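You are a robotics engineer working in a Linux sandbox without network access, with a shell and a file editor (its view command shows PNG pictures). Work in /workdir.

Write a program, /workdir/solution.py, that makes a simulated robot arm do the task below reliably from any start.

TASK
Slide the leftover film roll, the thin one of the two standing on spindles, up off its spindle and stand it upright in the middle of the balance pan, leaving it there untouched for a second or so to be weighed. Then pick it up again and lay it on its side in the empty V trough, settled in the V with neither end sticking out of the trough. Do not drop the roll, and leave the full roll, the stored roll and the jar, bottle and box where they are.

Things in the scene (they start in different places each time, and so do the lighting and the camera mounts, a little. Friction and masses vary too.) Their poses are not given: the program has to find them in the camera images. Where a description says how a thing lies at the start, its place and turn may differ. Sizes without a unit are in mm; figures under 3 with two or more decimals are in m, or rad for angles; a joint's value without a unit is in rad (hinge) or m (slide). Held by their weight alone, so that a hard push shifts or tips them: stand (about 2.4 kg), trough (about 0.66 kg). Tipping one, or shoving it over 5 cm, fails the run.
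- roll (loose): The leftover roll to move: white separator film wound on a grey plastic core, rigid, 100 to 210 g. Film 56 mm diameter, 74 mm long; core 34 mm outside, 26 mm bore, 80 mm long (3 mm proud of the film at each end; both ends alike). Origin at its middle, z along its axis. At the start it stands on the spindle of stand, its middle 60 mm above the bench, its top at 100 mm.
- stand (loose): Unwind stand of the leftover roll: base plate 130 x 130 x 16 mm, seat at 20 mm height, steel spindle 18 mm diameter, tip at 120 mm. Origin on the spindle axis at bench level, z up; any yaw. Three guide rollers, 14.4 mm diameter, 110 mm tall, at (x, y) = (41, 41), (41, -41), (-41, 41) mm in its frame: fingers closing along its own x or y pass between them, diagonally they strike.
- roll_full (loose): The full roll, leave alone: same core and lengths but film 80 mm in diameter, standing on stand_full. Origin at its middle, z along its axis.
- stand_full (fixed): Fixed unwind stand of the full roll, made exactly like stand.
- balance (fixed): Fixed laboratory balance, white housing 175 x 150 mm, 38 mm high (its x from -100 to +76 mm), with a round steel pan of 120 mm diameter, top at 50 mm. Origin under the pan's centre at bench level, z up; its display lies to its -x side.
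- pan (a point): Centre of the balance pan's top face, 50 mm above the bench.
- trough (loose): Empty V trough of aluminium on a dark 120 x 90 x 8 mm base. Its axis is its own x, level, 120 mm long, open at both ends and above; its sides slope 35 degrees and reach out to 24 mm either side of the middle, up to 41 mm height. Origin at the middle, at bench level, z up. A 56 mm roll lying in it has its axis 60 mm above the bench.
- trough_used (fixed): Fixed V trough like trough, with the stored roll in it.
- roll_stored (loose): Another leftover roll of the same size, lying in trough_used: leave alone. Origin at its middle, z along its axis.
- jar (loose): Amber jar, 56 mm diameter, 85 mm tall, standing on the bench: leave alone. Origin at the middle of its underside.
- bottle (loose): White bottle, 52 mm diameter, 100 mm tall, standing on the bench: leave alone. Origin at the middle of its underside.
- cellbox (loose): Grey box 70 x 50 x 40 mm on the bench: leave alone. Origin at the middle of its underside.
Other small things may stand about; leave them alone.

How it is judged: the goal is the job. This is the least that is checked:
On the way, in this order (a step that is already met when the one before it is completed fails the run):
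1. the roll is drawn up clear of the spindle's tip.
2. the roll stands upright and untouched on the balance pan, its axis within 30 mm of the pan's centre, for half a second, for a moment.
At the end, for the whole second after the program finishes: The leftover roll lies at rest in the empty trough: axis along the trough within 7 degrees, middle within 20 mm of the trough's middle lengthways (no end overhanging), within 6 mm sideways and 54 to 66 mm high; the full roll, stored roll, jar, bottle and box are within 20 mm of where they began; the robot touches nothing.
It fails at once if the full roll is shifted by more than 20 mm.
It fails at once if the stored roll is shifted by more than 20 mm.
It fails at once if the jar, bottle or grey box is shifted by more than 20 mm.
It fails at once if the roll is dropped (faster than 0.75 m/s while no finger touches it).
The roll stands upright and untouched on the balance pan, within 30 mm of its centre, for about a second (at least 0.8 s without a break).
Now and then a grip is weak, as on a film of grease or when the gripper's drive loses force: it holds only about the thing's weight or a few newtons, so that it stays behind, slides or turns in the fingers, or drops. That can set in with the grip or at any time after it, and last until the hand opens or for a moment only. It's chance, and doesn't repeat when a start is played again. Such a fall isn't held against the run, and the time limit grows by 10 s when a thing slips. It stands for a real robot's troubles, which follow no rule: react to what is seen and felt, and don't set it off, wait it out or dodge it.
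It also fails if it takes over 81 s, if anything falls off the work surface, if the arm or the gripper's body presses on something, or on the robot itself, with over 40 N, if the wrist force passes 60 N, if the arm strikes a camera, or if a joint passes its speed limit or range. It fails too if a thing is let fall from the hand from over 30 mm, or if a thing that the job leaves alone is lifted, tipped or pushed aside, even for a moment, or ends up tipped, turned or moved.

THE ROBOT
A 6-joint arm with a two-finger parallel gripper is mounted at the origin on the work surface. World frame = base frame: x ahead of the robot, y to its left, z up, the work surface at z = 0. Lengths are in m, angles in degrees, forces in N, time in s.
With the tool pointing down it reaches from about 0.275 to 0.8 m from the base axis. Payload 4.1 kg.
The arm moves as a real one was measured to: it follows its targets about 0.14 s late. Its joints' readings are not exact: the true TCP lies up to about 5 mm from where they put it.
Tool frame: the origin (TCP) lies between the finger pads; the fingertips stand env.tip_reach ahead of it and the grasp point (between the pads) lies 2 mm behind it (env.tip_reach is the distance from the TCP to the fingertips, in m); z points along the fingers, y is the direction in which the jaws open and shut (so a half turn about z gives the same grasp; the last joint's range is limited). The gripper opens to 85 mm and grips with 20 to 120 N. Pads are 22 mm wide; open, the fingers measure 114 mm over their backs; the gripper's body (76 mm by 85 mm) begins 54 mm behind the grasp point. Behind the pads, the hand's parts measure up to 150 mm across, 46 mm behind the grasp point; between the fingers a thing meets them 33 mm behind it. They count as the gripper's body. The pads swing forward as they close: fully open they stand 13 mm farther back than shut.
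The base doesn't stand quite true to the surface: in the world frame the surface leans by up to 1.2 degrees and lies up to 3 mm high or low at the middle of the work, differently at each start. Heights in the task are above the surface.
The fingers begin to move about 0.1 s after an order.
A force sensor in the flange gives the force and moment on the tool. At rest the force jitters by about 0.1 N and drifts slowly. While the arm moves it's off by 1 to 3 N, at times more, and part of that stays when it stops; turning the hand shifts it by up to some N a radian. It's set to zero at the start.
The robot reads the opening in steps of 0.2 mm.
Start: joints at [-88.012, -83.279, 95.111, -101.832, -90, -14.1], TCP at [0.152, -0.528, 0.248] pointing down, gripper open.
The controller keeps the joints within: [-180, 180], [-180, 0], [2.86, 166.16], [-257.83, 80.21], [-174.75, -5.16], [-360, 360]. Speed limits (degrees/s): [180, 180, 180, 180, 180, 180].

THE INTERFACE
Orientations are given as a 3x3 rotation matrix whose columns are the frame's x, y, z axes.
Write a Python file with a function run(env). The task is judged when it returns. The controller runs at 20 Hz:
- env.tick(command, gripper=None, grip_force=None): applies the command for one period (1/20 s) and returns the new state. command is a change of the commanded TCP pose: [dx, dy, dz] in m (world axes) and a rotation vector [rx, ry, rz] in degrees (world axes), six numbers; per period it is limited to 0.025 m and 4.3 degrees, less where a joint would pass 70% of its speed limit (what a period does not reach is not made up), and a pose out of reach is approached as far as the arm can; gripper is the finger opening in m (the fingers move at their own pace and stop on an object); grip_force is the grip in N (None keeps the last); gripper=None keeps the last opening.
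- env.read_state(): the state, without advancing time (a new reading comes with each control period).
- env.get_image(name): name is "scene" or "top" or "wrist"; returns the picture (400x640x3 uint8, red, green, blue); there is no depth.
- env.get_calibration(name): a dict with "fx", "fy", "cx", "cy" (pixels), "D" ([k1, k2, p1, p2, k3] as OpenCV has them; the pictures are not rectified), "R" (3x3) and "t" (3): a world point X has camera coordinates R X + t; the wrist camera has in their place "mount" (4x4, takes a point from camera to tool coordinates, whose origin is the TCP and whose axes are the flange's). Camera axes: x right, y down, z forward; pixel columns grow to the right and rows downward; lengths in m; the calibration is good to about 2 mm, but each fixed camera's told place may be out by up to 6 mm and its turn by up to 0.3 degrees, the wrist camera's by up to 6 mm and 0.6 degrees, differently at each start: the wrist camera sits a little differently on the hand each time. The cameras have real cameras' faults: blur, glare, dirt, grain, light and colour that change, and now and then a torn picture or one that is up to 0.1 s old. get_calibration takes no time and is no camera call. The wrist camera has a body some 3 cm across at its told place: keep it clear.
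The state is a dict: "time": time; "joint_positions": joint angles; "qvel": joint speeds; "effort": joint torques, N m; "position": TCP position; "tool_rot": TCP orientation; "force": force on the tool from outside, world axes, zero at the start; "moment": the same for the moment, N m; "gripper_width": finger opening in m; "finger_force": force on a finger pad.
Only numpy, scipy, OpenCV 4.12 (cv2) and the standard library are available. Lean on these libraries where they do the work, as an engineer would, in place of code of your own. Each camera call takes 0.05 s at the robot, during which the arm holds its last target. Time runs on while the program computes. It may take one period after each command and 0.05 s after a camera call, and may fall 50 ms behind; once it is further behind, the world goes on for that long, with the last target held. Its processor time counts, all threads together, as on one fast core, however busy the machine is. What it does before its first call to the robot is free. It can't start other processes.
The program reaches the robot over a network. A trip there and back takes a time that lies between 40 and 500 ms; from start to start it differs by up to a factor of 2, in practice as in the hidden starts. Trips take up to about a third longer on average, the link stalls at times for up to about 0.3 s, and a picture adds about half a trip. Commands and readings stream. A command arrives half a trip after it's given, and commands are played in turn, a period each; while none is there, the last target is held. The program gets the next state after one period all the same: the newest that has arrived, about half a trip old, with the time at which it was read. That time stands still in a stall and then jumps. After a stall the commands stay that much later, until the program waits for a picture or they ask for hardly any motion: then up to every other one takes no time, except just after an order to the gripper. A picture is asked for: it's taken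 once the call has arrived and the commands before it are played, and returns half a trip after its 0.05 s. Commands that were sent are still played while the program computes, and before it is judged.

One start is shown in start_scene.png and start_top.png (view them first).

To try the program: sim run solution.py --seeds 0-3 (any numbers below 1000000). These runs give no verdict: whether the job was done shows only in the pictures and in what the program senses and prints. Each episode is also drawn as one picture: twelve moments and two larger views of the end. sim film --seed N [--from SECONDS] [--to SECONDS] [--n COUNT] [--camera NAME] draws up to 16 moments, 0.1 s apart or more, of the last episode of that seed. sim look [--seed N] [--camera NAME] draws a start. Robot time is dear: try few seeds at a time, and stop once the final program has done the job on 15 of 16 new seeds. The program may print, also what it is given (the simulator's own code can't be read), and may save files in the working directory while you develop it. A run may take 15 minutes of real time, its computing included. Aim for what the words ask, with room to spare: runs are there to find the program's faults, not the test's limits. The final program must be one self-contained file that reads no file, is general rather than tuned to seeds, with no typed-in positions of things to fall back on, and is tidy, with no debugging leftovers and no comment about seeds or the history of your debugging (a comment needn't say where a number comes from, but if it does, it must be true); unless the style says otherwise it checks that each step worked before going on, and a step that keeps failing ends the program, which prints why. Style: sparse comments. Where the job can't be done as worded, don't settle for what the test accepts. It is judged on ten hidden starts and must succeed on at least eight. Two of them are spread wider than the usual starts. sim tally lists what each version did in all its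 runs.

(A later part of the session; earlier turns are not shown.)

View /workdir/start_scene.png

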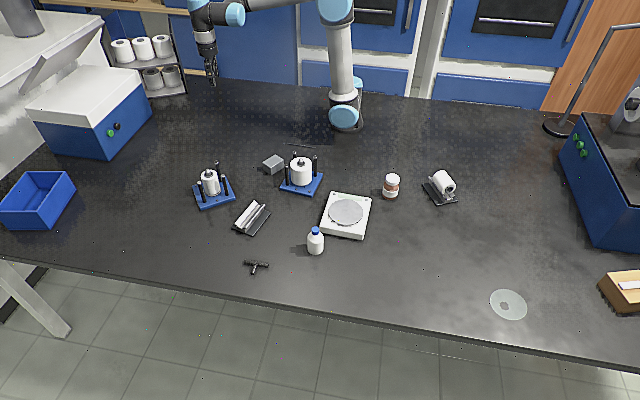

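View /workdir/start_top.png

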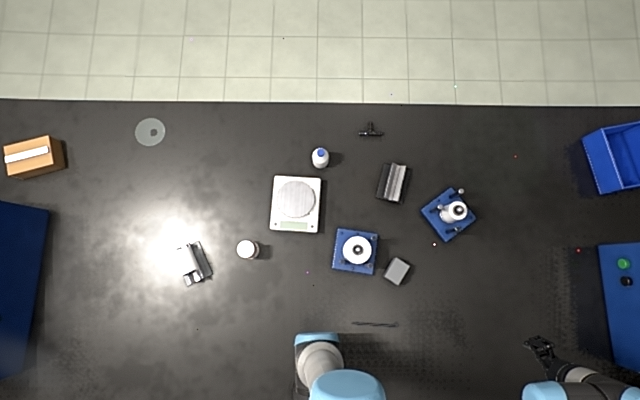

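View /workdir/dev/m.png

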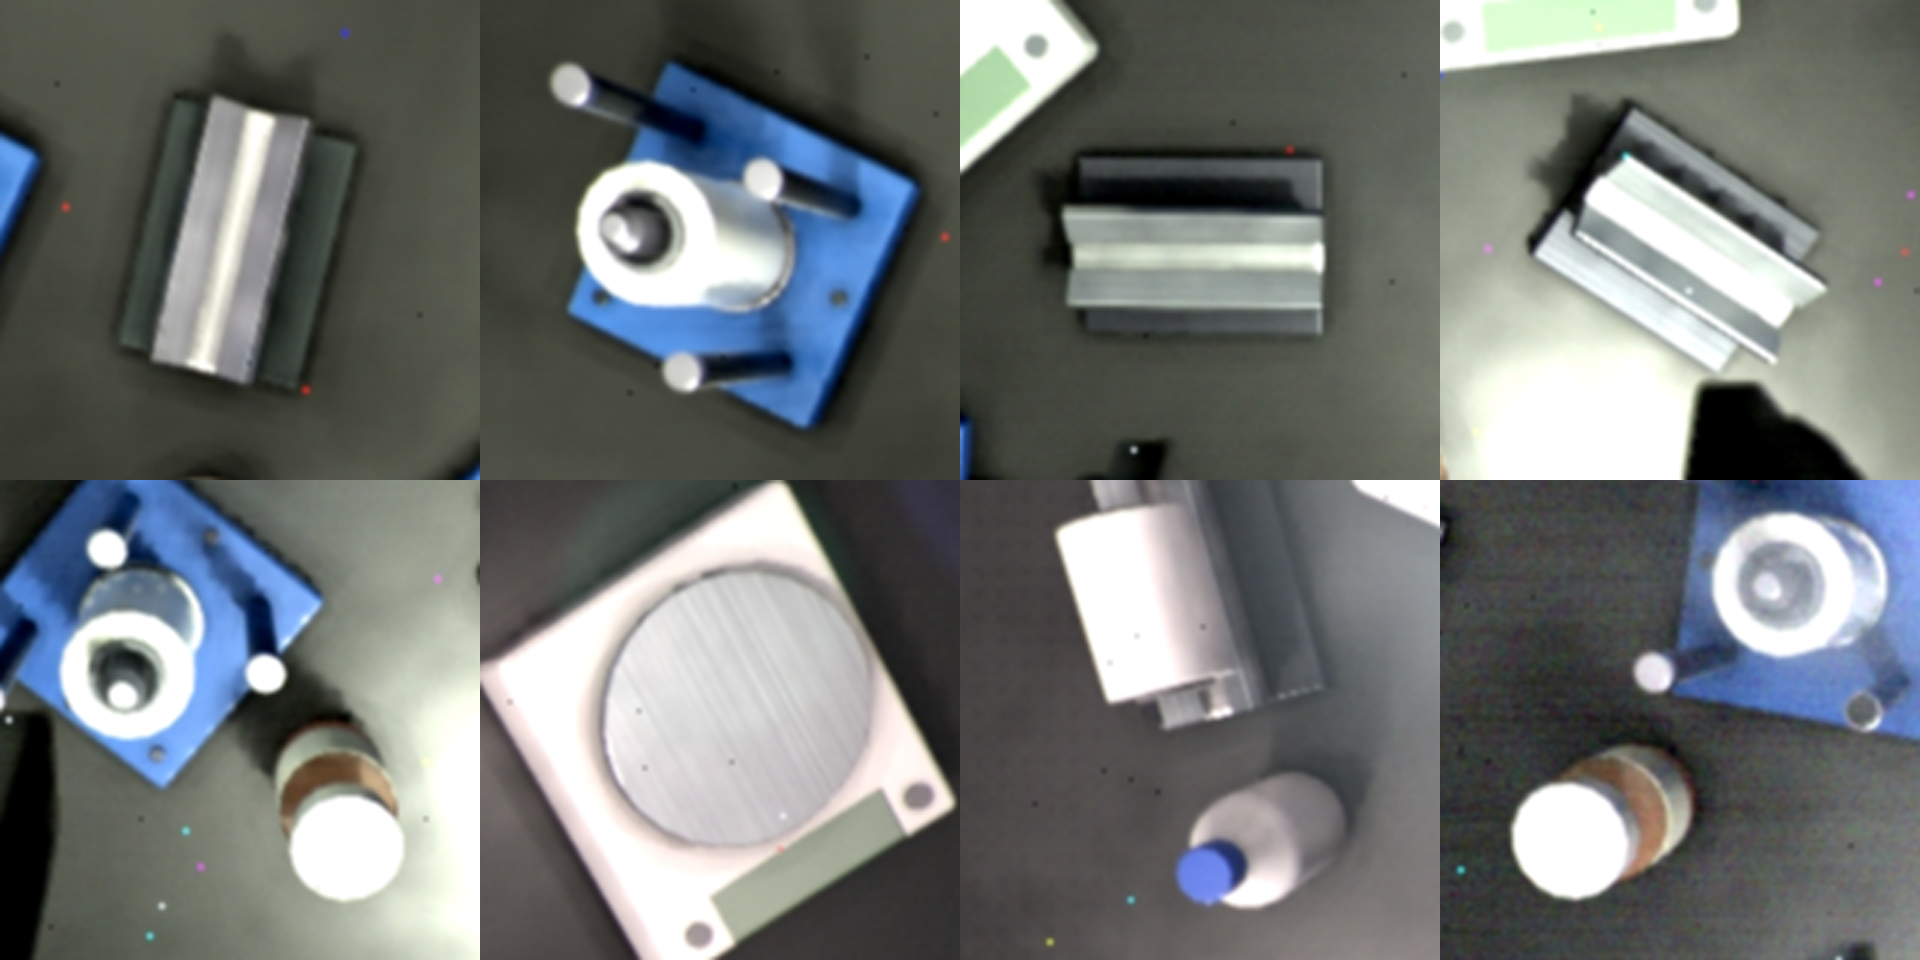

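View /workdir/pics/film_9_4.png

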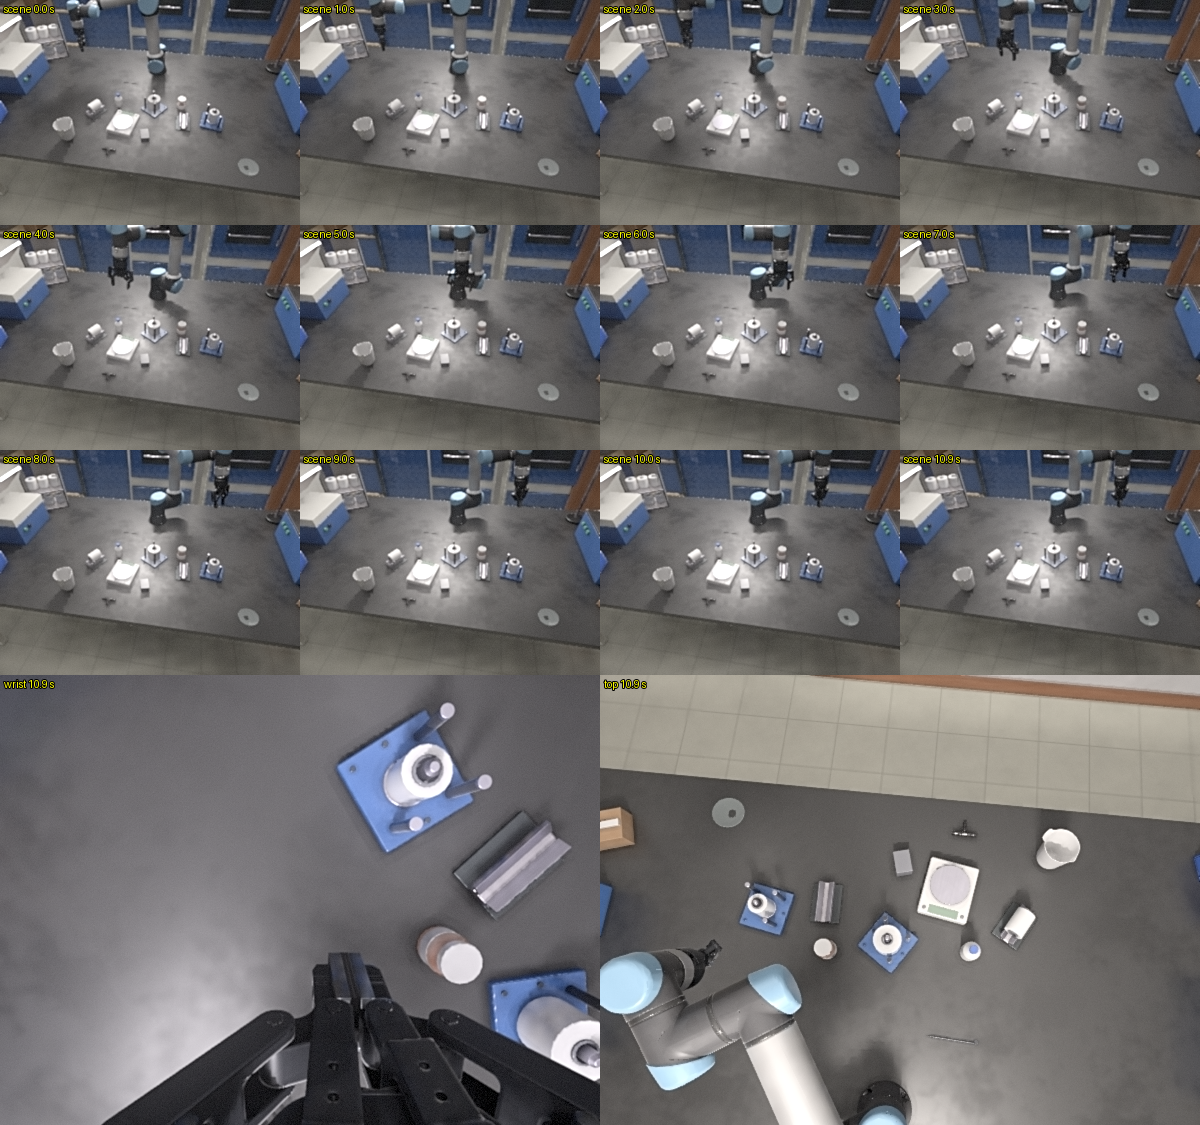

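```bash
cd /workdir/dev; cat > a_vision.py <<'E'
"""Take the leftover film roll off its spindle, weigh it and lay it in the empty V trough."""
import itertools
from collections import namedtuple

import cv2
import numpy as np
from scipy.spatial.transform import Rotation

DT = 0.05
OPEN = 0.085
ROLL_R, FILM_HALF, CORE_HALF = 0.028, 0.037, 0.040
SEATED_Z, SPINDLE_TIP, PAN_Z, TROUGH_Z = 0.060, 0.120, 0.050, 0.060
EX, EY, EZ = np.eye(3)
rad = np.radians


class Failure(Exception):
    """The job cannot go on."""


class Retry(Exception):
    """A step went wrong; the roll has to be found and gripped again."""


# ---------------------------------------------------------------- geometry

def frame(p=(0, 0, 0), rotvec=(0, 0, 0)):
    T = np.eye(4)
    T[:3, :3] = cv2.Rodrigues(np.array(rotvec, float))[0]
    T[:3, 3] = p
    return T


def turn(axis, angle):
    return frame(rotvec=axis * angle)


def apply(T, points):
    return points @ T[:3, :3].T + T[:3, 3]


def unit(v):
    return v / np.maximum(np.linalg.norm(v, axis=-1, keepdims=True), 1e-12)


def axis_angle(a, b):
    """Angle between two undirected axes."""
    return np.arccos(min(1.0, abs(a @ b)))


def hand_boxes(width):
    """The hand as boxes (low corner, high corner) in the tool frame."""
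    h = width / 2
    back = 0.013 * (width / OPEN) ** 2
    boxes = [((-0.038, -0.043, -0.160), (0.038, 0.043, -0.056))]
    for x, y0, y1, z0, z1 in ((0.011, h, h + 0.015, -0.025 - back, 0.018 - back),
                              (0.015, h + 0.002, h + 0.024, -0.045, -0.021 - back),
                              (0.019, 0.020, h + 0.033, -0.085, -0.040)):
        boxes += [((-x, y0, z0), (x, y1, z1)), ((-x, -y1, z0), (x, -y0, z1))]
    return boxes


# ---------------------------------------------------------------- edge models

# An edge sample is a row: point, tangent (bright side to its left), channel, weight of the
# opposite contrast, weight.
GREY, BLUE = 0, 1


def edge_rows(points, tangents, channel=GREY, reverse=0.0, weight=1.0):
    return np.hstack([points, tangents, np.tile([channel, reverse, weight], (len(points), 1))])


def line(a, b, **style):
    a, b = np.array(a) / 1e3, np.array(b) / 1e3
    n = max(2, round(np.linalg.norm(b - a) / 0.009))
    u = (np.arange(n)[:, None] + 0.5) / n
    return edge_rows(a + u * (b - a), np.tile(unit(b - a), (n, 1)), **style)


def outline(corners, **style):
    return np.vstack([line(a, b, **style) for a, b in zip(corners, corners[1:] + corners[:1])])


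def rectangle(x0, x1, y, z, **style):
    return outline([(x0, -y, z), (x1, -y, z), (x1, y, z), (x0, y, z)], **style)


def circle(r, z, at=(0, 0), **style):
    a = np.linspace(0, 2 * np.pi, max(8, round(0.8 * r)), endpoint=False)
    points = np.c_[at[0] + r * np.cos(a), at[1] + r * np.sin(a), np.full(len(a), z)] / 1e3
    return edge_rows(points, np.c_[-np.sin(a), np.cos(a), 0 * a], **style)


def dark_inside(rows):
    return rows * [1, 1, 1, -1, -1, -1, 1, 1, 1]


# Sizes in mm. A solid is (x, y, half x, half y, corner radius, height).
Model = namedtuple("Model", "edges symmetry radius solids")
ROLLERS = ((41, 41), (41, -41), (-41, 41))


def stand_model(film_radius, solids):
    edges = [rectangle(-65, 65, 65, 16, channel=BLUE), circle(film_radius, 97, weight=1.5),
             dark_inside(circle(16, 100, weight=0.5))]
    edges += [circle(7.2, 110, at, reverse=0.3, weight=0.7) for at in ROLLERS]
    solids = solids + [(0, 0, 65, 65, 0, 20)] + [(x, y, 0, 0, 8, 110) for x, y in ROLLERS]
    return Model(np.vstack(edges), 90, 65, solids)


MODELS = {
    "balance": Model(np.vstack([rectangle(-100, 76, 75, 38), circle(60, 50, reverse=1.0),
                                dark_inside(rectangle(-94, -70, 45, 38, weight=0.3))]),
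                     360, 75, [(-12, 0, 88, 75, 0, 39), (0, 0, 0, 0, 60, 50)]),
    "stand_full": stand_model(40, [(0, 0, 0, 0, 40, 100), (0, 0, 0, 0, 9, 120)]),
    "stand": stand_model(28, [(0, 0, 0, 0, 9, 120)]),
    "trough_used": Model(np.vstack([outline([(-37, -28, 62), (37, -28, 62), (37, -14, 85), (37, 14, 85),
                                             (37, 28, 62), (-37, 28, 62), (-37, 14, 85), (-37, -14, 85)]),
                                    rectangle(-60, 60, 45, 8, reverse=1.0, weight=0.6)]),
                         180, 45, [(0, 0, 60, 45, 0, 8), (0, 0, 60, 24, 0, 41), (0, 0, 50, 28, 0, 88)]),
    "trough": Model(np.vstack([outline([(-60, -24, 41), (60, -24, 41), (60, 0, 28), (60, 24, 41),
                                        (-60, 24, 41), (-60, 0, 28)], reverse=0.4),
                               line((-60, -6, 30), (60, -6, 30), reverse=0.6, weight=0.3),
                               line((60, 6, 30), (-60, 6, 30), reverse=0.6, weight=0.3),
                               rectangle(-60, 60, 45, 8, reverse=1.0, weight=0.5)]),
                    180, 45, [(0, 0, 60, 45, 0, 8), (0, 0, 60, 24, 0, 41)]),
    "jar": Model(circle(26, 85), 0, 28, [(0, 0, 0, 0, 29, 85)]),
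    "bottle": Model(np.vstack([circle(12, 100, channel=BLUE, weight=2.0), circle(26, 62)]),
                    0, 26, [(0, 0, 0, 0, 27, 85), (0, 0, 0, 0, 16, 100)]),
    "cellbox": Model(rectangle(-35, 35, 25, 40), 180, 25, [(0, 0, 35, 25, 0, 40)]),
}


def placed(edges, T):
    return np.hstack([apply(T, edges[:, :3]), edges[:, 3:6] @ T[:3, :3].T, edges[:, 6:]])


def roll_edges(centres, axes, eye):
    """Edge samples (pose, sample, row) of the roll as seen from eye; hidden ones weigh nothing."""
    c, a = np.atleast_2d(centres)[:, None], np.atleast_2d(axes)[:, None]
    along = np.sum((eye - c) * a, -1, keepdims=True)
    across = eye - c - along * a
    a = np.where(along < 0, -a, a)
    e1 = unit(across)
    e2 = np.cross(a, e1)
    graze = np.minimum(1, ROLL_R / np.linalg.norm(across, axis=-1, keepdims=True))
    face = np.abs(along) > FILM_HALF + 0.005
    phi = np.linspace(0, 2 * np.pi, 32, endpoint=False)[:, None]
    radial = np.cos(phi) * e1 + np.sin(phi) * e2
    ring = np.cross(a, radial)
    front = np.cos(phi) > graze
    parts = [(c + FILM_HALF * a + ROLL_R * radial, np.where(face, ring, -ring),
              np.where(face, np.where(front, 0.4, 1.0), front)),
             (c - FILM_HALF * a + ROLL_R * radial, ring, front),
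             (c + 0.0385 * a + 0.017 * radial[:, ::2], -ring[:, ::2],
              0.6 * ((np.abs(along) - FILM_HALF) * graze > 0.4 * ROLL_R))]
    stations = np.linspace(-0.033, 0.033, 12)[:, None]
    for side in (1, -1):
        rim = ROLL_R * (graze * e1 + side * np.sqrt(1 - graze ** 2) * e2)
        parts.append((c + stations * a + rim, side * a, graze < 0.9))
    rows = []
    for points, tangents, weight in parts:
        one = np.ones_like(points[..., :1])
        rows.append(np.concatenate([points, tangents * one, GREY * one, 0.6 * one, weight * one], -1))
    return np.concatenate(rows, 1)


# ---------------------------------------------------------------- pictures

def sample(image, uv):
    return cv2.remap(image, np.ascontiguousarray(uv, np.float32), None, cv2.INTER_LINEAR)


class View:
    """A picture with its camera. A wrist view's pose is tool @ mount, the mount being shared."""

    def __init__(self, image, cal, tool=None, mount=None, width=OPEN, slack=0.004):
        self.cal, self.tool, self.mount, self.slack = cal, tool, mount, slack
        self.error = np.zeros(7)  # shift, turn, and the spread of bright areas in pixels
        rgb = cv2.medianBlur(image, 3).astype(np.float32)
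        channels = cv2.transform(rgb, np.float32([[0.45, 0.45, 0.1], [-0.7, -0.3, 1.0]]))
        self.channels = cv2.GaussianBlur(channels, (0, 0), 0.8)
        self.gradient = np.dstack([cv2.Sobel(self.channels, -1, i, 1 - i, scale=1 / 8) for i in (1, 0)])
        hidden = np.zeros(image.shape[:2], np.uint8)
        if tool is not None:
            for box in hand_boxes(width):
                corners = apply(tool, np.array(list(itertools.product(*zip(*box)))).clip([-1, -1, -0.085]))
                cv2.fillConvexPoly(hidden, cv2.convexHull(self.project(corners).astype(np.int32)), 1)
            hidden = cv2.dilate(hidden, np.ones((13, 13), np.uint8))
        self.valid = np.pad(1 - hidden[3:-3, 3:-3], 3).astype(np.float32)

    @property
    def pose(self):
        if self.tool is None:
            told = np.linalg.inv(np.vstack([np.c_[self.cal["R"], self.cal["t"]], [0, 0, 0, 1]]))
        else:
            told = self.tool @ self.mount
        return told @ frame(self.error[:3], self.error[3:6])

    def project(self, points):
        cal = self.cal
        X = apply(np.linalg.inv(self.pose).astype(points.dtype), points)
        depth = np.maximum(X[..., 2], 0.01)
        x, y = X[..., 0] / depth, X[..., 1] / depth
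        k1, k2, p1, p2, k3 = map(float, cal["D"])
        r2 = np.minimum(x * x + y * y, 2)
        k = 1 + r2 * (k1 + r2 * (k2 + r2 * k3))
        u = x * k + 2 * p1 * x * y + p2 * (r2 + 2 * x * x)
        v = y * k + 2 * p2 * x * y + p1 * (r2 + 2 * y * y)
        return np.stack([cal["fx"] * u + cal["cx"], cal["fy"] * v + cal["cy"]], -1)

    def profiles(self, edges, offsets):
        """Edge strength along each sample's normal, with the normals and the samples' weights."""
        uv, ahead = self.project(np.stack([edges[:, :3], edges[:, :3] + 1e-4 * edges[:, 3:6]]))
        normal = unit(ahead - uv)[:, ::-1] * [1, -1]
        g = sample(self.gradient, uv[:, None] + offsets[:, None] * normal[:, None])
        g = np.where(edges[:, 6, None, None] == BLUE, g[..., 1::2], g[..., ::2])
        across = np.einsum("nkj,nj->nk", g, normal)
        aligned = (across ** 2 / (np.sum(g * g, -1) + 1e-6)) ** 4
        quality = aligned * np.where(across > 0, 1, edges[:, 7:8])
        return np.abs(across), quality, normal, edges[:, 8] * sample(self.valid, uv[:, None])[:, 0]

    def support(self, edges):
        """Weight of the samples that lie on an edge, and of those in sight."""
        strength, quality, _, weight = self.profiles(edges.reshape(-1, 9), np.array([-1.0, 0.0, 1.0]))
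        hit = np.max(quality * strength ** 2 / (strength ** 2 + 9), 1) * weight
        return np.array([w.reshape(edges.shape[:-1]).sum(-1) for w in (hit, weight)])

    def match(self, edges, reach):
        """Pixels from each sample to its edge, their derivative by the sample's place, and a weight."""
        depth = np.linalg.norm(edges[0, :3] - self.pose[:3, 3])
        pixels = max(2.5, reach * self.cal["fx"] / depth)
        offsets = np.arange(-np.ceil(pixels) - 1, np.ceil(pixels) + 2)
        strength, quality, normal, weight = self.profiles(edges, offsets)
        left, mid, right = strength[:, :-2], strength[:, 1:-1], strength[:, 2:]
        merit = (mid >= left) * (mid > right) * quality[:, 1:-1] * mid / (mid + 6)
        best = np.arange(len(edges)), np.argmax(merit * np.exp(-0.7 * (offsets[1:-1] / pixels) ** 2), 1)
        vertex = 0.5 * (right - left)[best] / np.maximum((2 * mid - left - right)[best], 1e-3)
        moved = self.project(edges[:, None, :3] + 1e-4 * np.eye(4, 3))
        slope = np.einsum("nkj,nj->nk", moved[:, :3] - moved[:, 3:], normal) / 1e-4
        distance = offsets[1:-1][best] + vertex.clip(-1, 1)
        return distance, slope, weight * merit[best] / (1 + (distance / (0.4 * pixels)) ** 2)


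class Overhead:
    """Edge directions of several views, merged on planes parallel to the bench."""
    CELL, PAD = 0.004, 34
    XS, YS = np.arange(-0.05, 0.9, CELL), np.arange(-0.8, 0.8, CELL)

    def __init__(self, views, bench):
        self.views, self.bench = views, bench.astype(np.float32)
        self.x, self.y = np.float32(np.meshgrid(self.XS, self.YS))
        self.fields, self.maps = {}, {}

    def field(self, z, channel):
        if (z, channel) not in self.fields:
            points = apply(self.bench, np.dstack([self.x, self.y, np.full_like(self.x, z)]).reshape(-1, 3))
            total, count = np.zeros((4,) + self.x.shape, np.float32), 0.7
            for view in self.views:
                uv = view.project(points).reshape(self.x.shape + (2,))
                flat = sample(view.channels[..., channel], uv)
                seen = cv2.erode(sample(view.valid, uv), None) * (0.6 if view.tool is None else 1.0)
                gx, gy = (cv2.Sobel(flat, -1, i, 1 - i, scale=1 / 8) for i in (1, 0))
                size = np.sqrt(gx * gx + gy * gy + 30)
                gx, gy = gx / size, gy / size
                for layer, value in zip(total, (gx, gy, gx * gx - gy * gy, 2 * gx * gy)):
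                    layer += seen * value
                count = count + seen
            self.fields[z, channel] = total / count
        return self.fields[z, channel]

    def response(self, *key):
        if key not in self.maps:
            z, channel, signed, sector = key
            a, share = sector * np.pi / 12, 0.6 * signed
            mix = [share * np.cos(a), share * np.sin(a), (1 - share) * np.cos(2 * a), (1 - share) * np.sin(2 * a)]
            self.maps[key] = np.pad((100 * np.tensordot(np.float32(mix), self.field(z, channel), 1)).astype(np.int8),
                                    self.PAD)
        return self.maps[key]

    def search(self, edges, symmetry, allowed, count):
        """The best few (x, y, yaw) of an edge model within the allowed cells."""
        h, w = self.x.shape
        best, best_yaw = np.full((h, w), -1e9, np.float32), np.zeros((h, w), np.float32)
        for yaw in rad(np.arange(0, max(symmetry, 1), 7.5)):
            rows = placed(edges, turn(EZ, yaw))
            cells = np.rint(rows[:, :2] / self.CELL).astype(int) + self.PAD
            sectors = np.rint(np.arctan2(rows[:, 3], -rows[:, 4]) * 12 / np.pi).astype(int) % 24
            sums = {weight: np.zeros((h, w), np.int16) for weight in set(rows[:, 8].tolist())}
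            for (j, i), sector, row in zip(cells.tolist(), sectors.tolist(), rows.tolist()):
                level = 0.0125 * round(row[2] / 0.0125)
                sums[row[8]] += self.response(level, int(row[6]), row[7] < 0.7, sector)[i:i + h, j:j + w]
            score = sum(np.float32(weight) * part for weight, part in sums.items())
            np.putmask(best_yaw, score > best, yaw)
            best = np.maximum(best, score)
        best[~allowed] = -1e9
        found = []
        for _ in range(count):
            j, i = cv2.minMaxLoc(best)[3]
            found.append(np.array([self.XS[j], self.YS[i], best_yaw[i, j]]))
            cv2.circle(best, (j, i), 5, -1e9, -1)
        return found


# ---------------------------------------------------------------- the scene

Roll = namedtuple("Roll", "centre axis")


def moved_roll(T, roll):
    return Roll(apply(T, roll.centre), T[:3, :3] @ roll.axis)


class Scene:
    """The things' places on the bench, fitted together with the bench's lean and the cameras' errors."""
    MIDDLE = np.array([0.5, 0.0, 0.0])
    PRECISE = ("balance", "stand_full", "stand", "trough")

    def __init__(self, mount):
        self.told_mount, self.mount = mount.copy(), mount.copy()
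        self.mount_error, self.lean = np.zeros(6), np.zeros(3)
        self.views, self.places = [], {}  # a place is (x, y, z, yaw) on the bench

    @property
    def bench(self):
        return frame(self.MIDDLE + self.lean[0] * EZ, (*self.lean[1:], 0)) @ frame(-self.MIDDLE)

    def pose_at(self, place):
        return self.bench @ frame(place[:3], place[3] * EZ)

    def pose(self, name):
        return self.pose_at(self.places[name])

    def matches(self, name, place, reach):
        T = self.pose_at(place)
        edges = placed(MODELS[name].edges, T)
        for view in self.views:
            distance, slope, weight = view.match(edges, reach)
            if weight.any():
                by_place = np.c_[slope, np.cross(edges[:, :3] - T[:3, 3], slope)[:, 2]]
                yield view, edges, distance, by_place, weight

    def score(self, name, place):
        edges = placed(MODELS[name].edges, self.pose_at(place))
        hit, seen = sum(view.support(edges) for view in self.views)
        return hit / (seen + 0.3 * edges[:, 8].sum())

    def settle(self, name, place):
        for reach in (0.008, 0.005, 0.004):
            H, b = np.diag([1e4, 1e4, 1e12, 10]), np.zeros(4)
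            for _, _, distance, J, weight in self.matches(name, place, reach):
                H += J.T * weight @ J
                b += J.T @ (weight * distance)
            place = place + np.linalg.solve(H, b)
        return place

    def adjust(self, reaches):
        """Bundle adjustment on edges, one reweighted Gauss-Newton step per search reach."""
        names = [name for name in self.PRECISE if name in self.places]
        blocks = {"lean": (self.lean, [0.003, 0.012, 0.012]), "mount": (self.mount_error, [0.003] * 3 + [0.006] * 3)}
        blocks.update({name: (self.places[name], [1e3, 1e3, 0.001, 1e3]) for name in names})
        blocks.update({v: (v.error, [v.slack] * 3 + [max(v.slack, 0.001)] * 3 + [0.7]) for v in self.views})
        ends = np.cumsum([len(sigma) for _, sigma in blocks.values()])
        index = {key: np.arange(end - len(blocks[key][1]), end) for key, end in zip(blocks, ends)}
        prior = np.concatenate([sigma for _, sigma in blocks.values()]) ** -2.0
        for reach in reaches:
            H, b = np.diag(prior), -prior * np.concatenate([value for value, _ in blocks.values()])
            for name in names:
                for view, edges, distance, by_place, weight in self.matches(name, self.places[name], reach):
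                    C, X, slope = view.pose, edges[:, :3], by_place[:, :3]
                    by_camera = -np.c_[slope @ C[:3, :3], np.cross(X - C[:3, 3], slope) @ C[:3, :3]]
                    by_spread = -1.0 * (edges[:, 6] == GREY) * (edges[:, 7] < 0.5)
                    J = np.c_[by_place, slope[:, 2], np.cross(X - self.MIDDLE, slope)[:, :2],
                              by_camera * (view.tool is not None), by_camera, by_spread]
                    at = np.r_[index[name], index["lean"], index["mount"], index[view]]
                    H[np.ix_(at, at)] += J.T * weight @ J
                    b[at] += J.T @ (weight * (distance - by_spread * view.error[6]))
            step = np.linalg.solve(H, b)
            for key, (value, _) in blocks.items():
                value += step[index[key]]
            self.mount[:] = self.told_mount @ frame(self.mount_error[:3], self.mount_error[3:])

    def best_turn(self, name, place):
        """Of the places that share this one's outline, the one whose inner edges fit best."""
        if name == "balance":
            yaw = place[3]
            options = [place, place + [-0.024 * np.cos(yaw), -0.024 * np.sin(yaw), 0, np.pi]]
        else:
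            options = [place + [0, 0, 0, k * np.pi / 2] for k in range(4)]
        return max(((self.score(name, p), p) for p in options), key=lambda option: option[0])

    def resolve_lookalikes(self):
        self.places["balance"] = self.best_turn("balance", self.places["balance"])[1]
        stands = ("stand", "stand_full")
        options = [[self.best_turn(name, self.places[spot]) for name, spot in zip(stands, order)]
                   for order in (stands, stands[::-1])]
        for name, (_, place) in zip(stands, max(options, key=lambda pair: pair[0][0] + pair[1][0])):
            self.places[name] = place

    def detect(self, names):
        overhead = Overhead(self.views, self.bench)
        radius = np.hypot(overhead.x, overhead.y)
        for name in names:
            model = MODELS[name]
            allowed = (radius > 0.25) & (radius < 0.85)
            for other, (x, y, _, _) in self.places.items():
                allowed &= np.hypot(overhead.x - x, overhead.y - y) > (model.radius + MODELS[other].radius) / 1e3
            options = [self.settle(name, np.array([x, y, 0, yaw]))
                       for x, y, yaw in overhead.search(model.edges, model.symmetry, allowed, 3)]
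            self.places[name] = max(options, key=lambda place: self.score(name, place))

    def build(self):
        """Finds every thing; returns the names of those that are in doubt."""
        self.places = {}
        self.detect(("balance", "stand_full", "stand"))
        self.resolve_lookalikes()
        self.adjust((0.012, 0.009, 0.006, 0.004))
        self.resolve_lookalikes()
        self.adjust((0.006, 0.004))
        self.detect(("bottle", "jar", "trough_used", "trough", "cellbox"))
        self.adjust((0.004, 0.003))
        return [name for name, place in self.places.items() if self.score(name, place) < 0.35]

    def solids(self, skip=()):
        rows = []
        for name, (x, y, _, yaw) in self.places.items():
            if name not in skip:
                c, s = np.cos(yaw), np.sin(yaw)
                rows += [(x + c * u - s * v, y + s * u + c * v, c, s, *size)
                         for u, v, *size in np.array(MODELS[name].solids) / 1e3]
        return np.array(rows)

    def clearance(self, points, solids):
        """Least distance from the points to the solids; negative inside one."""
        p = apply(np.linalg.inv(self.bench), points)
        x, y, c, s, half_x, half_y, corner, height = solids.T
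        dx, dy = p[:, :1] - x, p[:, 1:2] - y
        u, v = np.abs(c * dx + s * dy) - half_x, np.abs(c * dy - s * dx) - half_y
        side = np.sqrt(u.clip(0) ** 2 + v.clip(0) ** 2) + np.maximum(u, v).clip(None, 0) - corner
        above = p[:, 2:] - height
        return np.min(np.sqrt(side.clip(0) ** 2 + above.clip(0) ** 2) + np.maximum(side, above).clip(None, 0))


def roll_score(views, centres, axes):
    hit, seen = sum(view.support(roll_edges(centres, axes, view.pose[:3, 3])) for view in views)
    return hit / (seen + 8)


def fit_roll(views, roll, axes, sigma, reaches=(0.006, 0.004, 0.003, 0.002, 0.0015)):
    """Refines a roll's pose; sigma says how far it may shift along and turn about the given axes."""
    prior, total = np.array(sigma) ** -2.0, np.zeros(6)
    for reach in reaches:
        H, b = np.diag(prior), -prior * total
        for view in views:
            edges = roll_edges(*roll, view.pose[:3, 3])[0]
            distance, slope, weight = view.match(edges, reach)
            J = np.c_[slope @ axes, np.cross(edges[:, :3] - roll.centre, slope) @ axes]
            H += J.T * weight @ J
            b += J.T @ (weight * distance)
        step = np.linalg.solve(H, b)
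        total += step
        roll = Roll(roll.centre + axes @ step[:3], apply(frame(rotvec=axes @ step[3:]), roll.axis))
    return roll_score(views, *roll)[0], roll
E
cat > tv.py <<'E'
import sys,pickle,time
from a_vision import *
cv2.setNumThreads(1)
np.set_printoptions(precision=2,suppress=True,linewidth=160)
def T_of(s):
    T=np.eye(4);T[:3,:3]=s['tool_rot'];T[:3,3]=s['position'];return T
rows=[]
for sd in (0,2,4,6,9,11,12,13):
    D=pickle.load(open(f'data/s{sd}.pkl','rb'))
    t=time.process_time()
    sc=Scene(D['cal']['wrist']['mount'])
    for n,im,s in D['views'][:6]:
        sc.views.append(View(im,D['cal'][n],T_of(s),sc.mount,slack=.001) if n=='wrist' else View(im,D['cal'][n]))
    d=sc.build()
    print(sd,round(time.process_time()-t,2),d,{k:round(float(sc.score(k,p)),2) for k,p in sc.places.items()})
    print('  ',sc.lean*1e3,sc.mount_error*1e3,np.array([v.error[6] for v in sc.views]), np.array([sc.places[n][2]*1e3 for n in sc.PRECISE]),'swap',np.array([sc.score(a,sc.places[b]) for a,b in (('trough','trough_used'),('trough_used','trough'),('stand','stand_full'),('stand_full','stand'))]))
    ims=[]
    for k in (1,3,4):
        im=D['views'][k][1][...,::-1].copy(); v=sc.views[k]
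        im[v.valid==0,2]=120
        for (n,p),c in zip(sc.places.items(),[(0,0,255),(0,255,255),(0,255,0),(255,0,255),(255,255,0),(0,128,255),(0,255,0),(255,0,0)]):
            for u in v.project(placed(MODELS[n].edges,sc.pose(n))[:,:3]): cv2.circle(im,tuple(np.rint(u).astype(int)),1,c,-1)
        ims.append(im)
    rows.append(np.hstack(ims))
cv2.imwrite('m0.png',np.vstack(rows[:4]));cv2.imwrite('m1.png',np.vstack(rows[4:]))
# FK check
def dh(q,d,a,al): return turn(EZ,q)@frame((a,0,d),EX*al)
for p,R,s in D['log'][::40]:
    T=turn(EZ,np.pi)
    for x in zip(rad(s['joint_positions']),(.1625,0,0,.1333,.0997,.0996),(0,-.425,-.3922,0,0,0),(np.pi/2,0,0,np.pi/2,-np.pi/2,0)): T=T@dh(*x)
    print((np.linalg.inv(T)@T_of(s))[:3].ravel()*1e3)
E
OMP_NUM_THREADS=1 python3 tv.py
```

View /workdir/dev/m0.png

```text
Traceback (most recent call last):
  File "/workdir/dev/tv.py", line 14, in <module>
    d=sc.build()
  File "/workdir/dev/a_vision.py", line 416, in build
    self.detect(("balance", "stand_full", "stand"))
    ~~~~~~~~~~~^^^^^^^^^^^^^^^^^^^^^^^^^^^^^^^^^^^^
  File "/workdir/dev/a_vision.py", line 409, in detect
    options = [self.settle(name, np.array([x, y, 0, yaw]))
               ~~~~~~~~~~~^^^^^^^^^^^^^^^^^^^^^^^^^^^^^^^^
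  File "/workdir/dev/a_vision.py", line 352, in settle
    for _, _, distance, J, weight in self.matches(name, place, reach):
                                     ~~~~~~~~~~~~^^^^^^^^^^^^^^^^^^^^
  File "/workdir/dev/a_vision.py", line 339, in matches
    distance, slope, weight = view.match(edges, reach)
                              ~~~~~~~~~~^^^^^^^^^^^^^^
  File "/workdir/dev/a_vision.py", line 242, in match
    distance = offsets[1:-1][best] + vertex.clip(-1, 1)
               ~~~~~~~~~~~~~^^^^^^
IndexError: too many indices for array: array is 1-dimensional, but 2 were indexed
```

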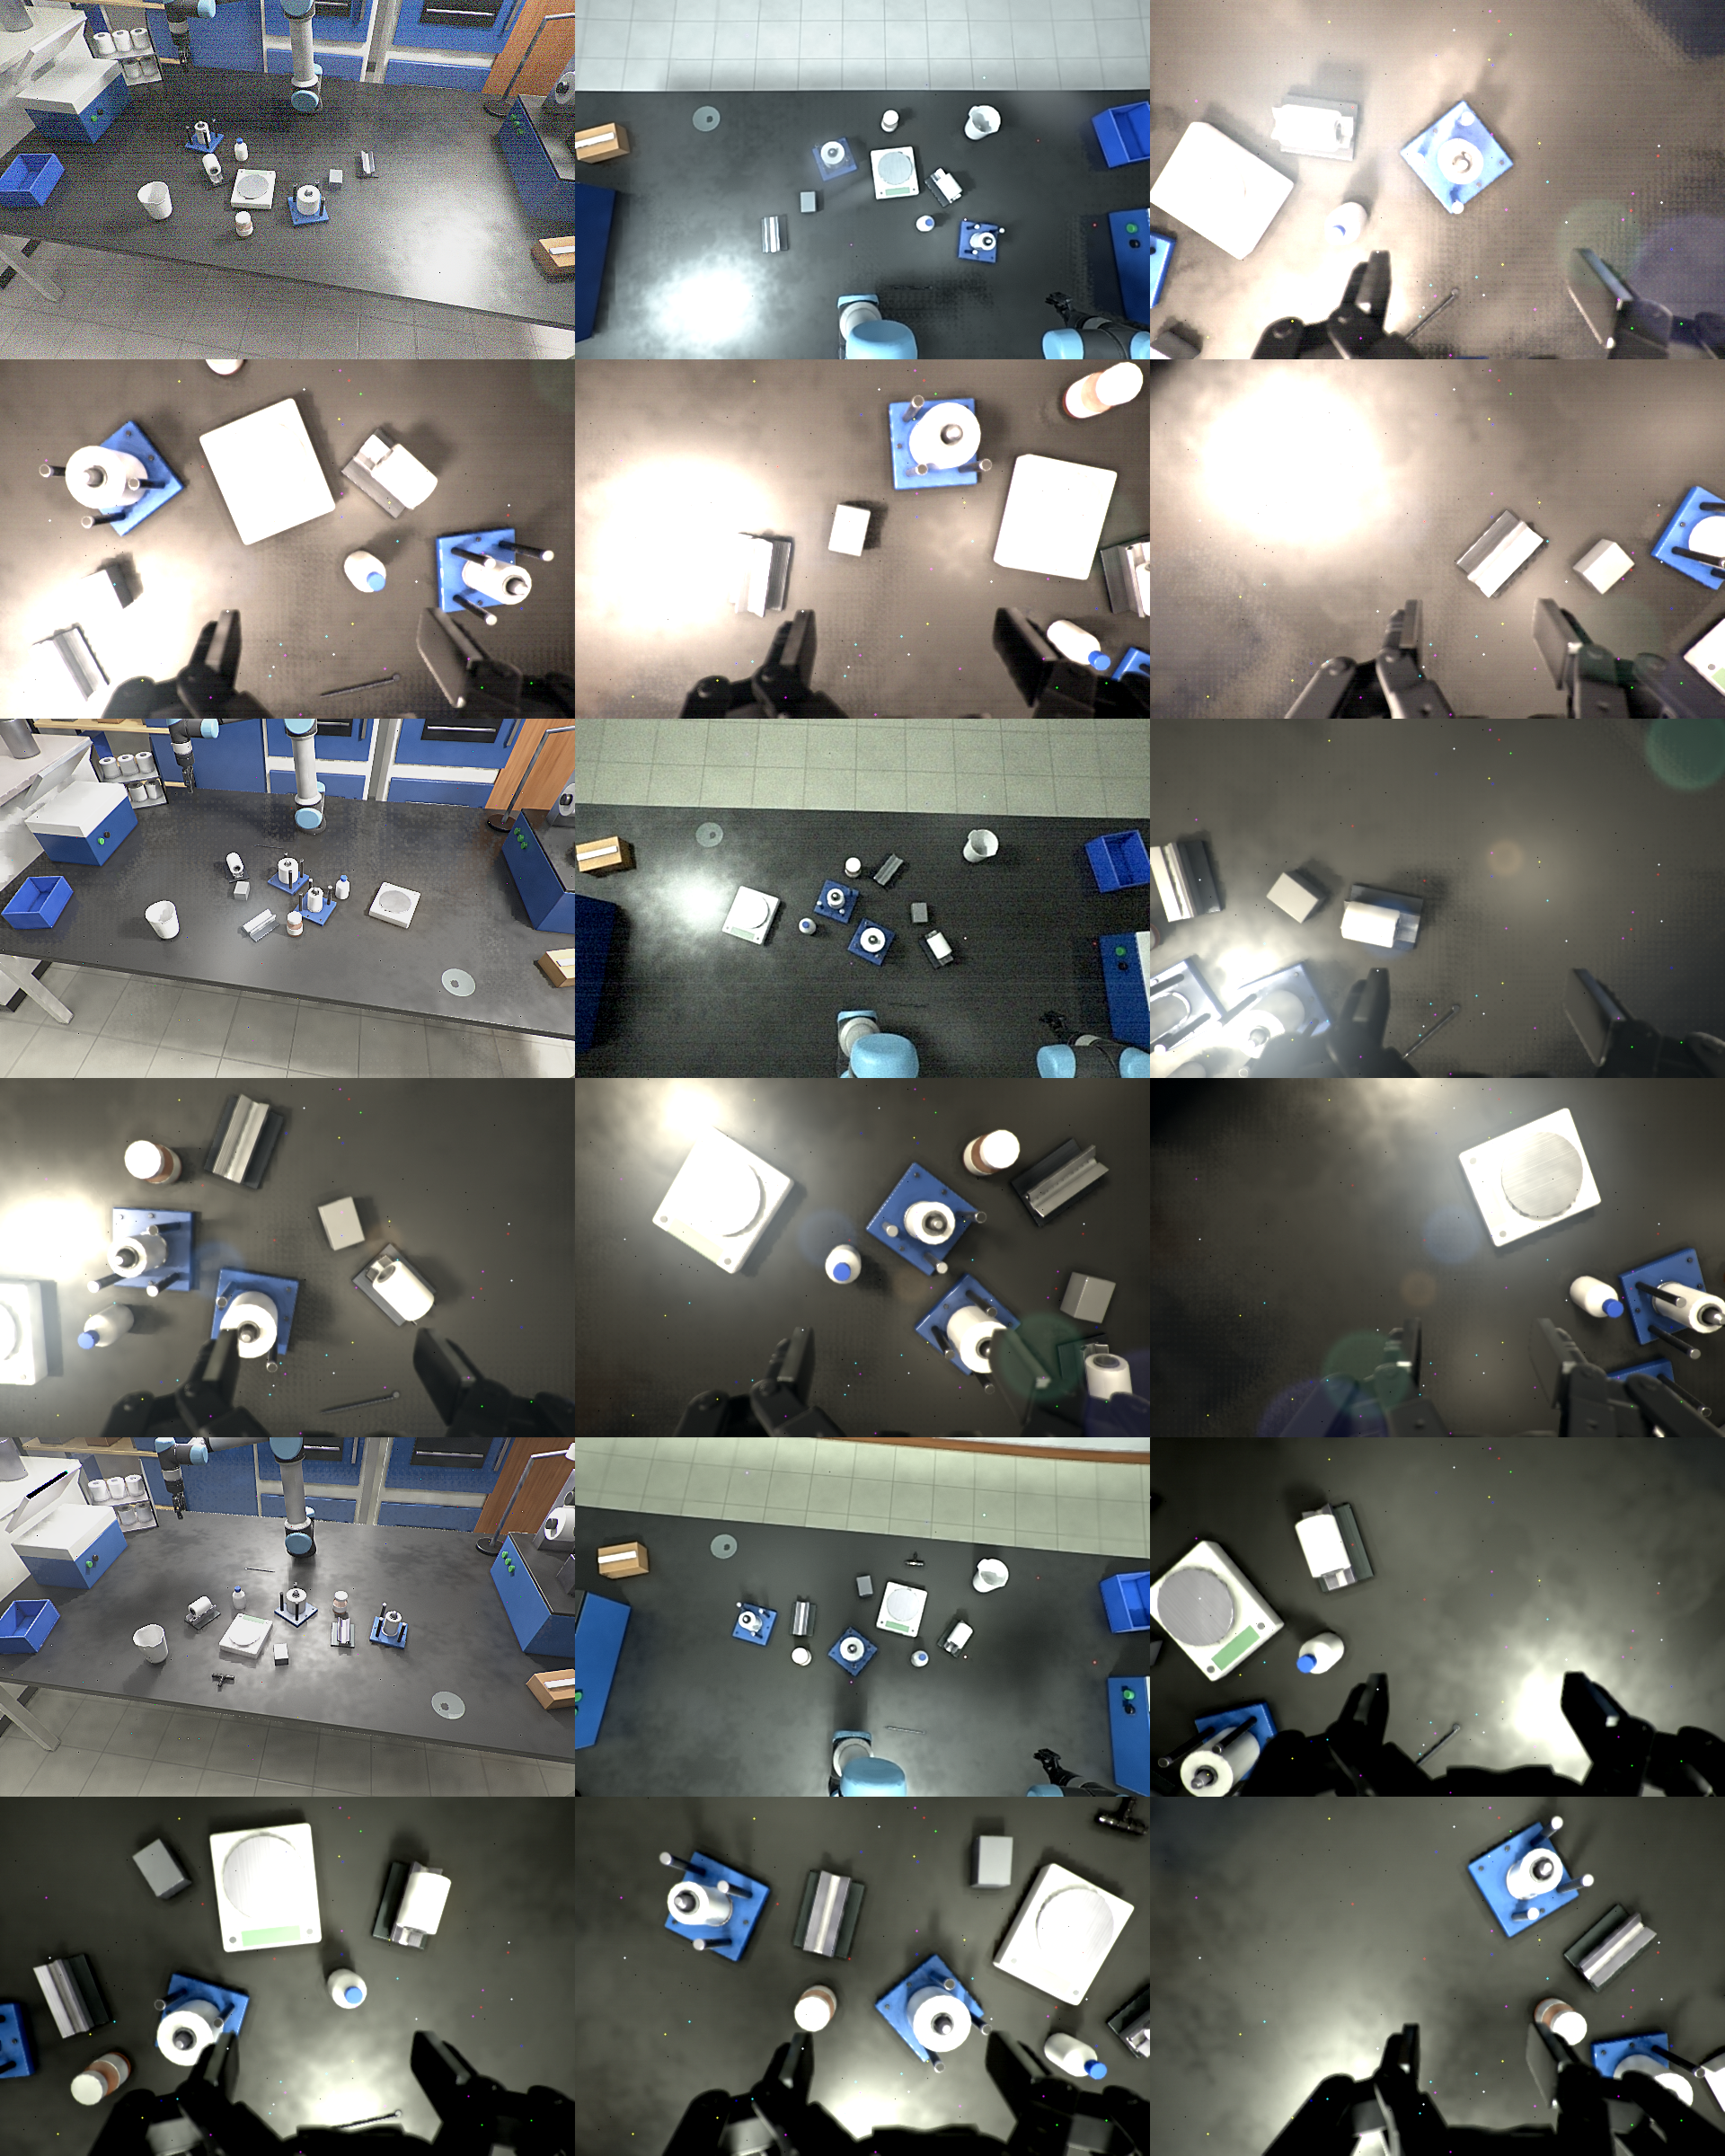

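```bash
cd /workdir/dev; sed -i 's/offsets\[1:-1\]\[best\] + vertex/offsets[1 + best[1]] + vertex/' a_vision.py; OMP_NUM_THREADS=1 python3 tv.py
```

```text
0 1.67 [] {'balance': 0.58, 'stand_full': 0.7, 'stand': 0.68, 'bottle': 0.57, 'jar': 0.75, 'trough_used': 0.55, 'trough': 0.59, 'cellbox': 0.7}
   [ 5.97 13.82 14.33] [-2.72  1.23 -1.51 -5.41  6.95  3.63] [0.15 0.09 1.09 0.07 0.09 0.07] [-0.98 -0.25  1.08  0.81] swap [0.48 0.37 0.52 0.48]
2 1.89 [] {'balance': 0.68, 'stand_full': 0.67, 'stand': 0.7, 'bottle': 0.77, 'jar': 0.87, 'trough_used': 0.63, 'trough': 0.69, 'cellbox': 0.88}
   [-1.6   9.5   1.96] [-2.05 -2.54 -4.11 -2.26 -2.51 -9.59] [ 0.24  0.1  -0.52 -0.18 -0.25 -0.21] [-0.56 -1.26  1.03  0.61] swap [0.48 0.37 0.55 0.53]
4 1.72 [] {'balance': 0.73, 'stand_full': 0.74, 'stand': 0.77, 'bottle': 0.79, 'jar': 0.89, 'trough_used': 0.67, 'trough': 0.73, 'cellbox': 0.85}
   [ 1.25 -3.76 15.99] [ 0.27  4.43 -3.51  1.72 -0.52  3.62] [-0.02  0.14  0.1  -0.14  0.16  0.2 ] [-1.32  0.85  0.79 -0.18] swap [0.59 0.39 0.51 0.57]
6 1.8 [] {'balance': 0.68, 'stand_full': 0.73, 'stand': 0.77, 'bottle': 0.6, 'jar': 0.91, 'trough_used': 0.6, 'trough': 0.7, 'cellbox': 0.85}
   [ 1.85  3.17 15.62] [-4.24  0.93  0.79  5.46  3.17 -3.88] [ 0.01  0.34 -0.04  0.06 -0.17  0.09] [-0.67  0.81  0.63 -0.56] swap [0.42 0.35 0.51 0.57]
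9 1.81 [] {'balance': 0.7, 'stand_full': 0.67, 'stand': 0.72, 'bottle': 0.77, 'jar': 0.83, 'trough_used': 0.58, 'trough': 0.69, 'cellbox': 0.84}
   [ 0.87 -7.78 15.92] [-2.96  2.44 -0.29 -4.67 -2.12 -4.3 ] [ 0.14  0.46 -0.79 -0.31 -0.25 -0.08] [-0.7   0.41  0.2   0.19] swap [0.47 0.4  0.48 0.54]
11 1.8 [] {'balance': 0.71, 'stand_full': 0.72, 'stand': 0.59, 'bottle': 0.63, 'jar': 0.41, 'trough_used': 0.57, 'trough': 0.62, 'cellbox': 0.85}
   [-2.34 -3.88 -7.28] [ -0.67   1.56  -5.72   4.16 -10.05  -6.03] [-0.03  0.61 -0.12 -0.16  0.03  0.23] [-0.56  0.    0.43 -0.13] swap [0.48 0.37 0.51 0.45]
12 1.55 [] {'balance': 0.7, 'stand_full': 0.63, 'stand': 0.75, 'bottle': 0.76, 'jar': 0.82, 'trough_used': 0.58, 'trough': 0.72, 'cellbox': 0.87}
   [ -0.42  -6.57 -12.73] [ 0.69  3.75  1.67  4.84  1.43 -5.01] [ 0.09  0.29 -0.08 -0.18 -0.31 -0.26] [-1.28  1.35  0.37 -0.48] swap [0.54 0.43 0.45 0.57]
13 1.75 [] {'balance': 0.69, 'stand_full': 0.75, 'stand': 0.8, 'bottle': 0.65, 'jar': 0.84, 'trough_used': 0.62, 'trough': 0.76, 'cellbox': 0.87}
   [ 0.63  2.74 12.65] [-2.84  2.15 -0.71  0.08 -4.6  -4.98] [ 0.18 -0.01  0.22 -0.22 -0.12 -0.15] [-0.18  0.55 -0.07 -0.23] swap [0.48 0.43 0.5  0.61]
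[    0.    1000.      -0.      -0.65 -1000.       0.      -0.      -0.27    -0.       0.    1000.     156.26]
[    0.    1000.      -0.      -0.65 -1000.       0.      -0.      -0.37     0.       0.    1000.     156.32]
[    0.    1000.      -0.      -0.65 -1000.       0.      -0.      -0.37    -0.       0.    1000.     156.32]
[    0.    1000.       0.      -0.65 -1000.       0.      -0.      -0.37    -0.      -0.    1000.     156.32]
[    0.    1000.       0.      -0.65 -1000.       0.      -0.      -0.37    -0.      -0.    1000.     156.32]
```

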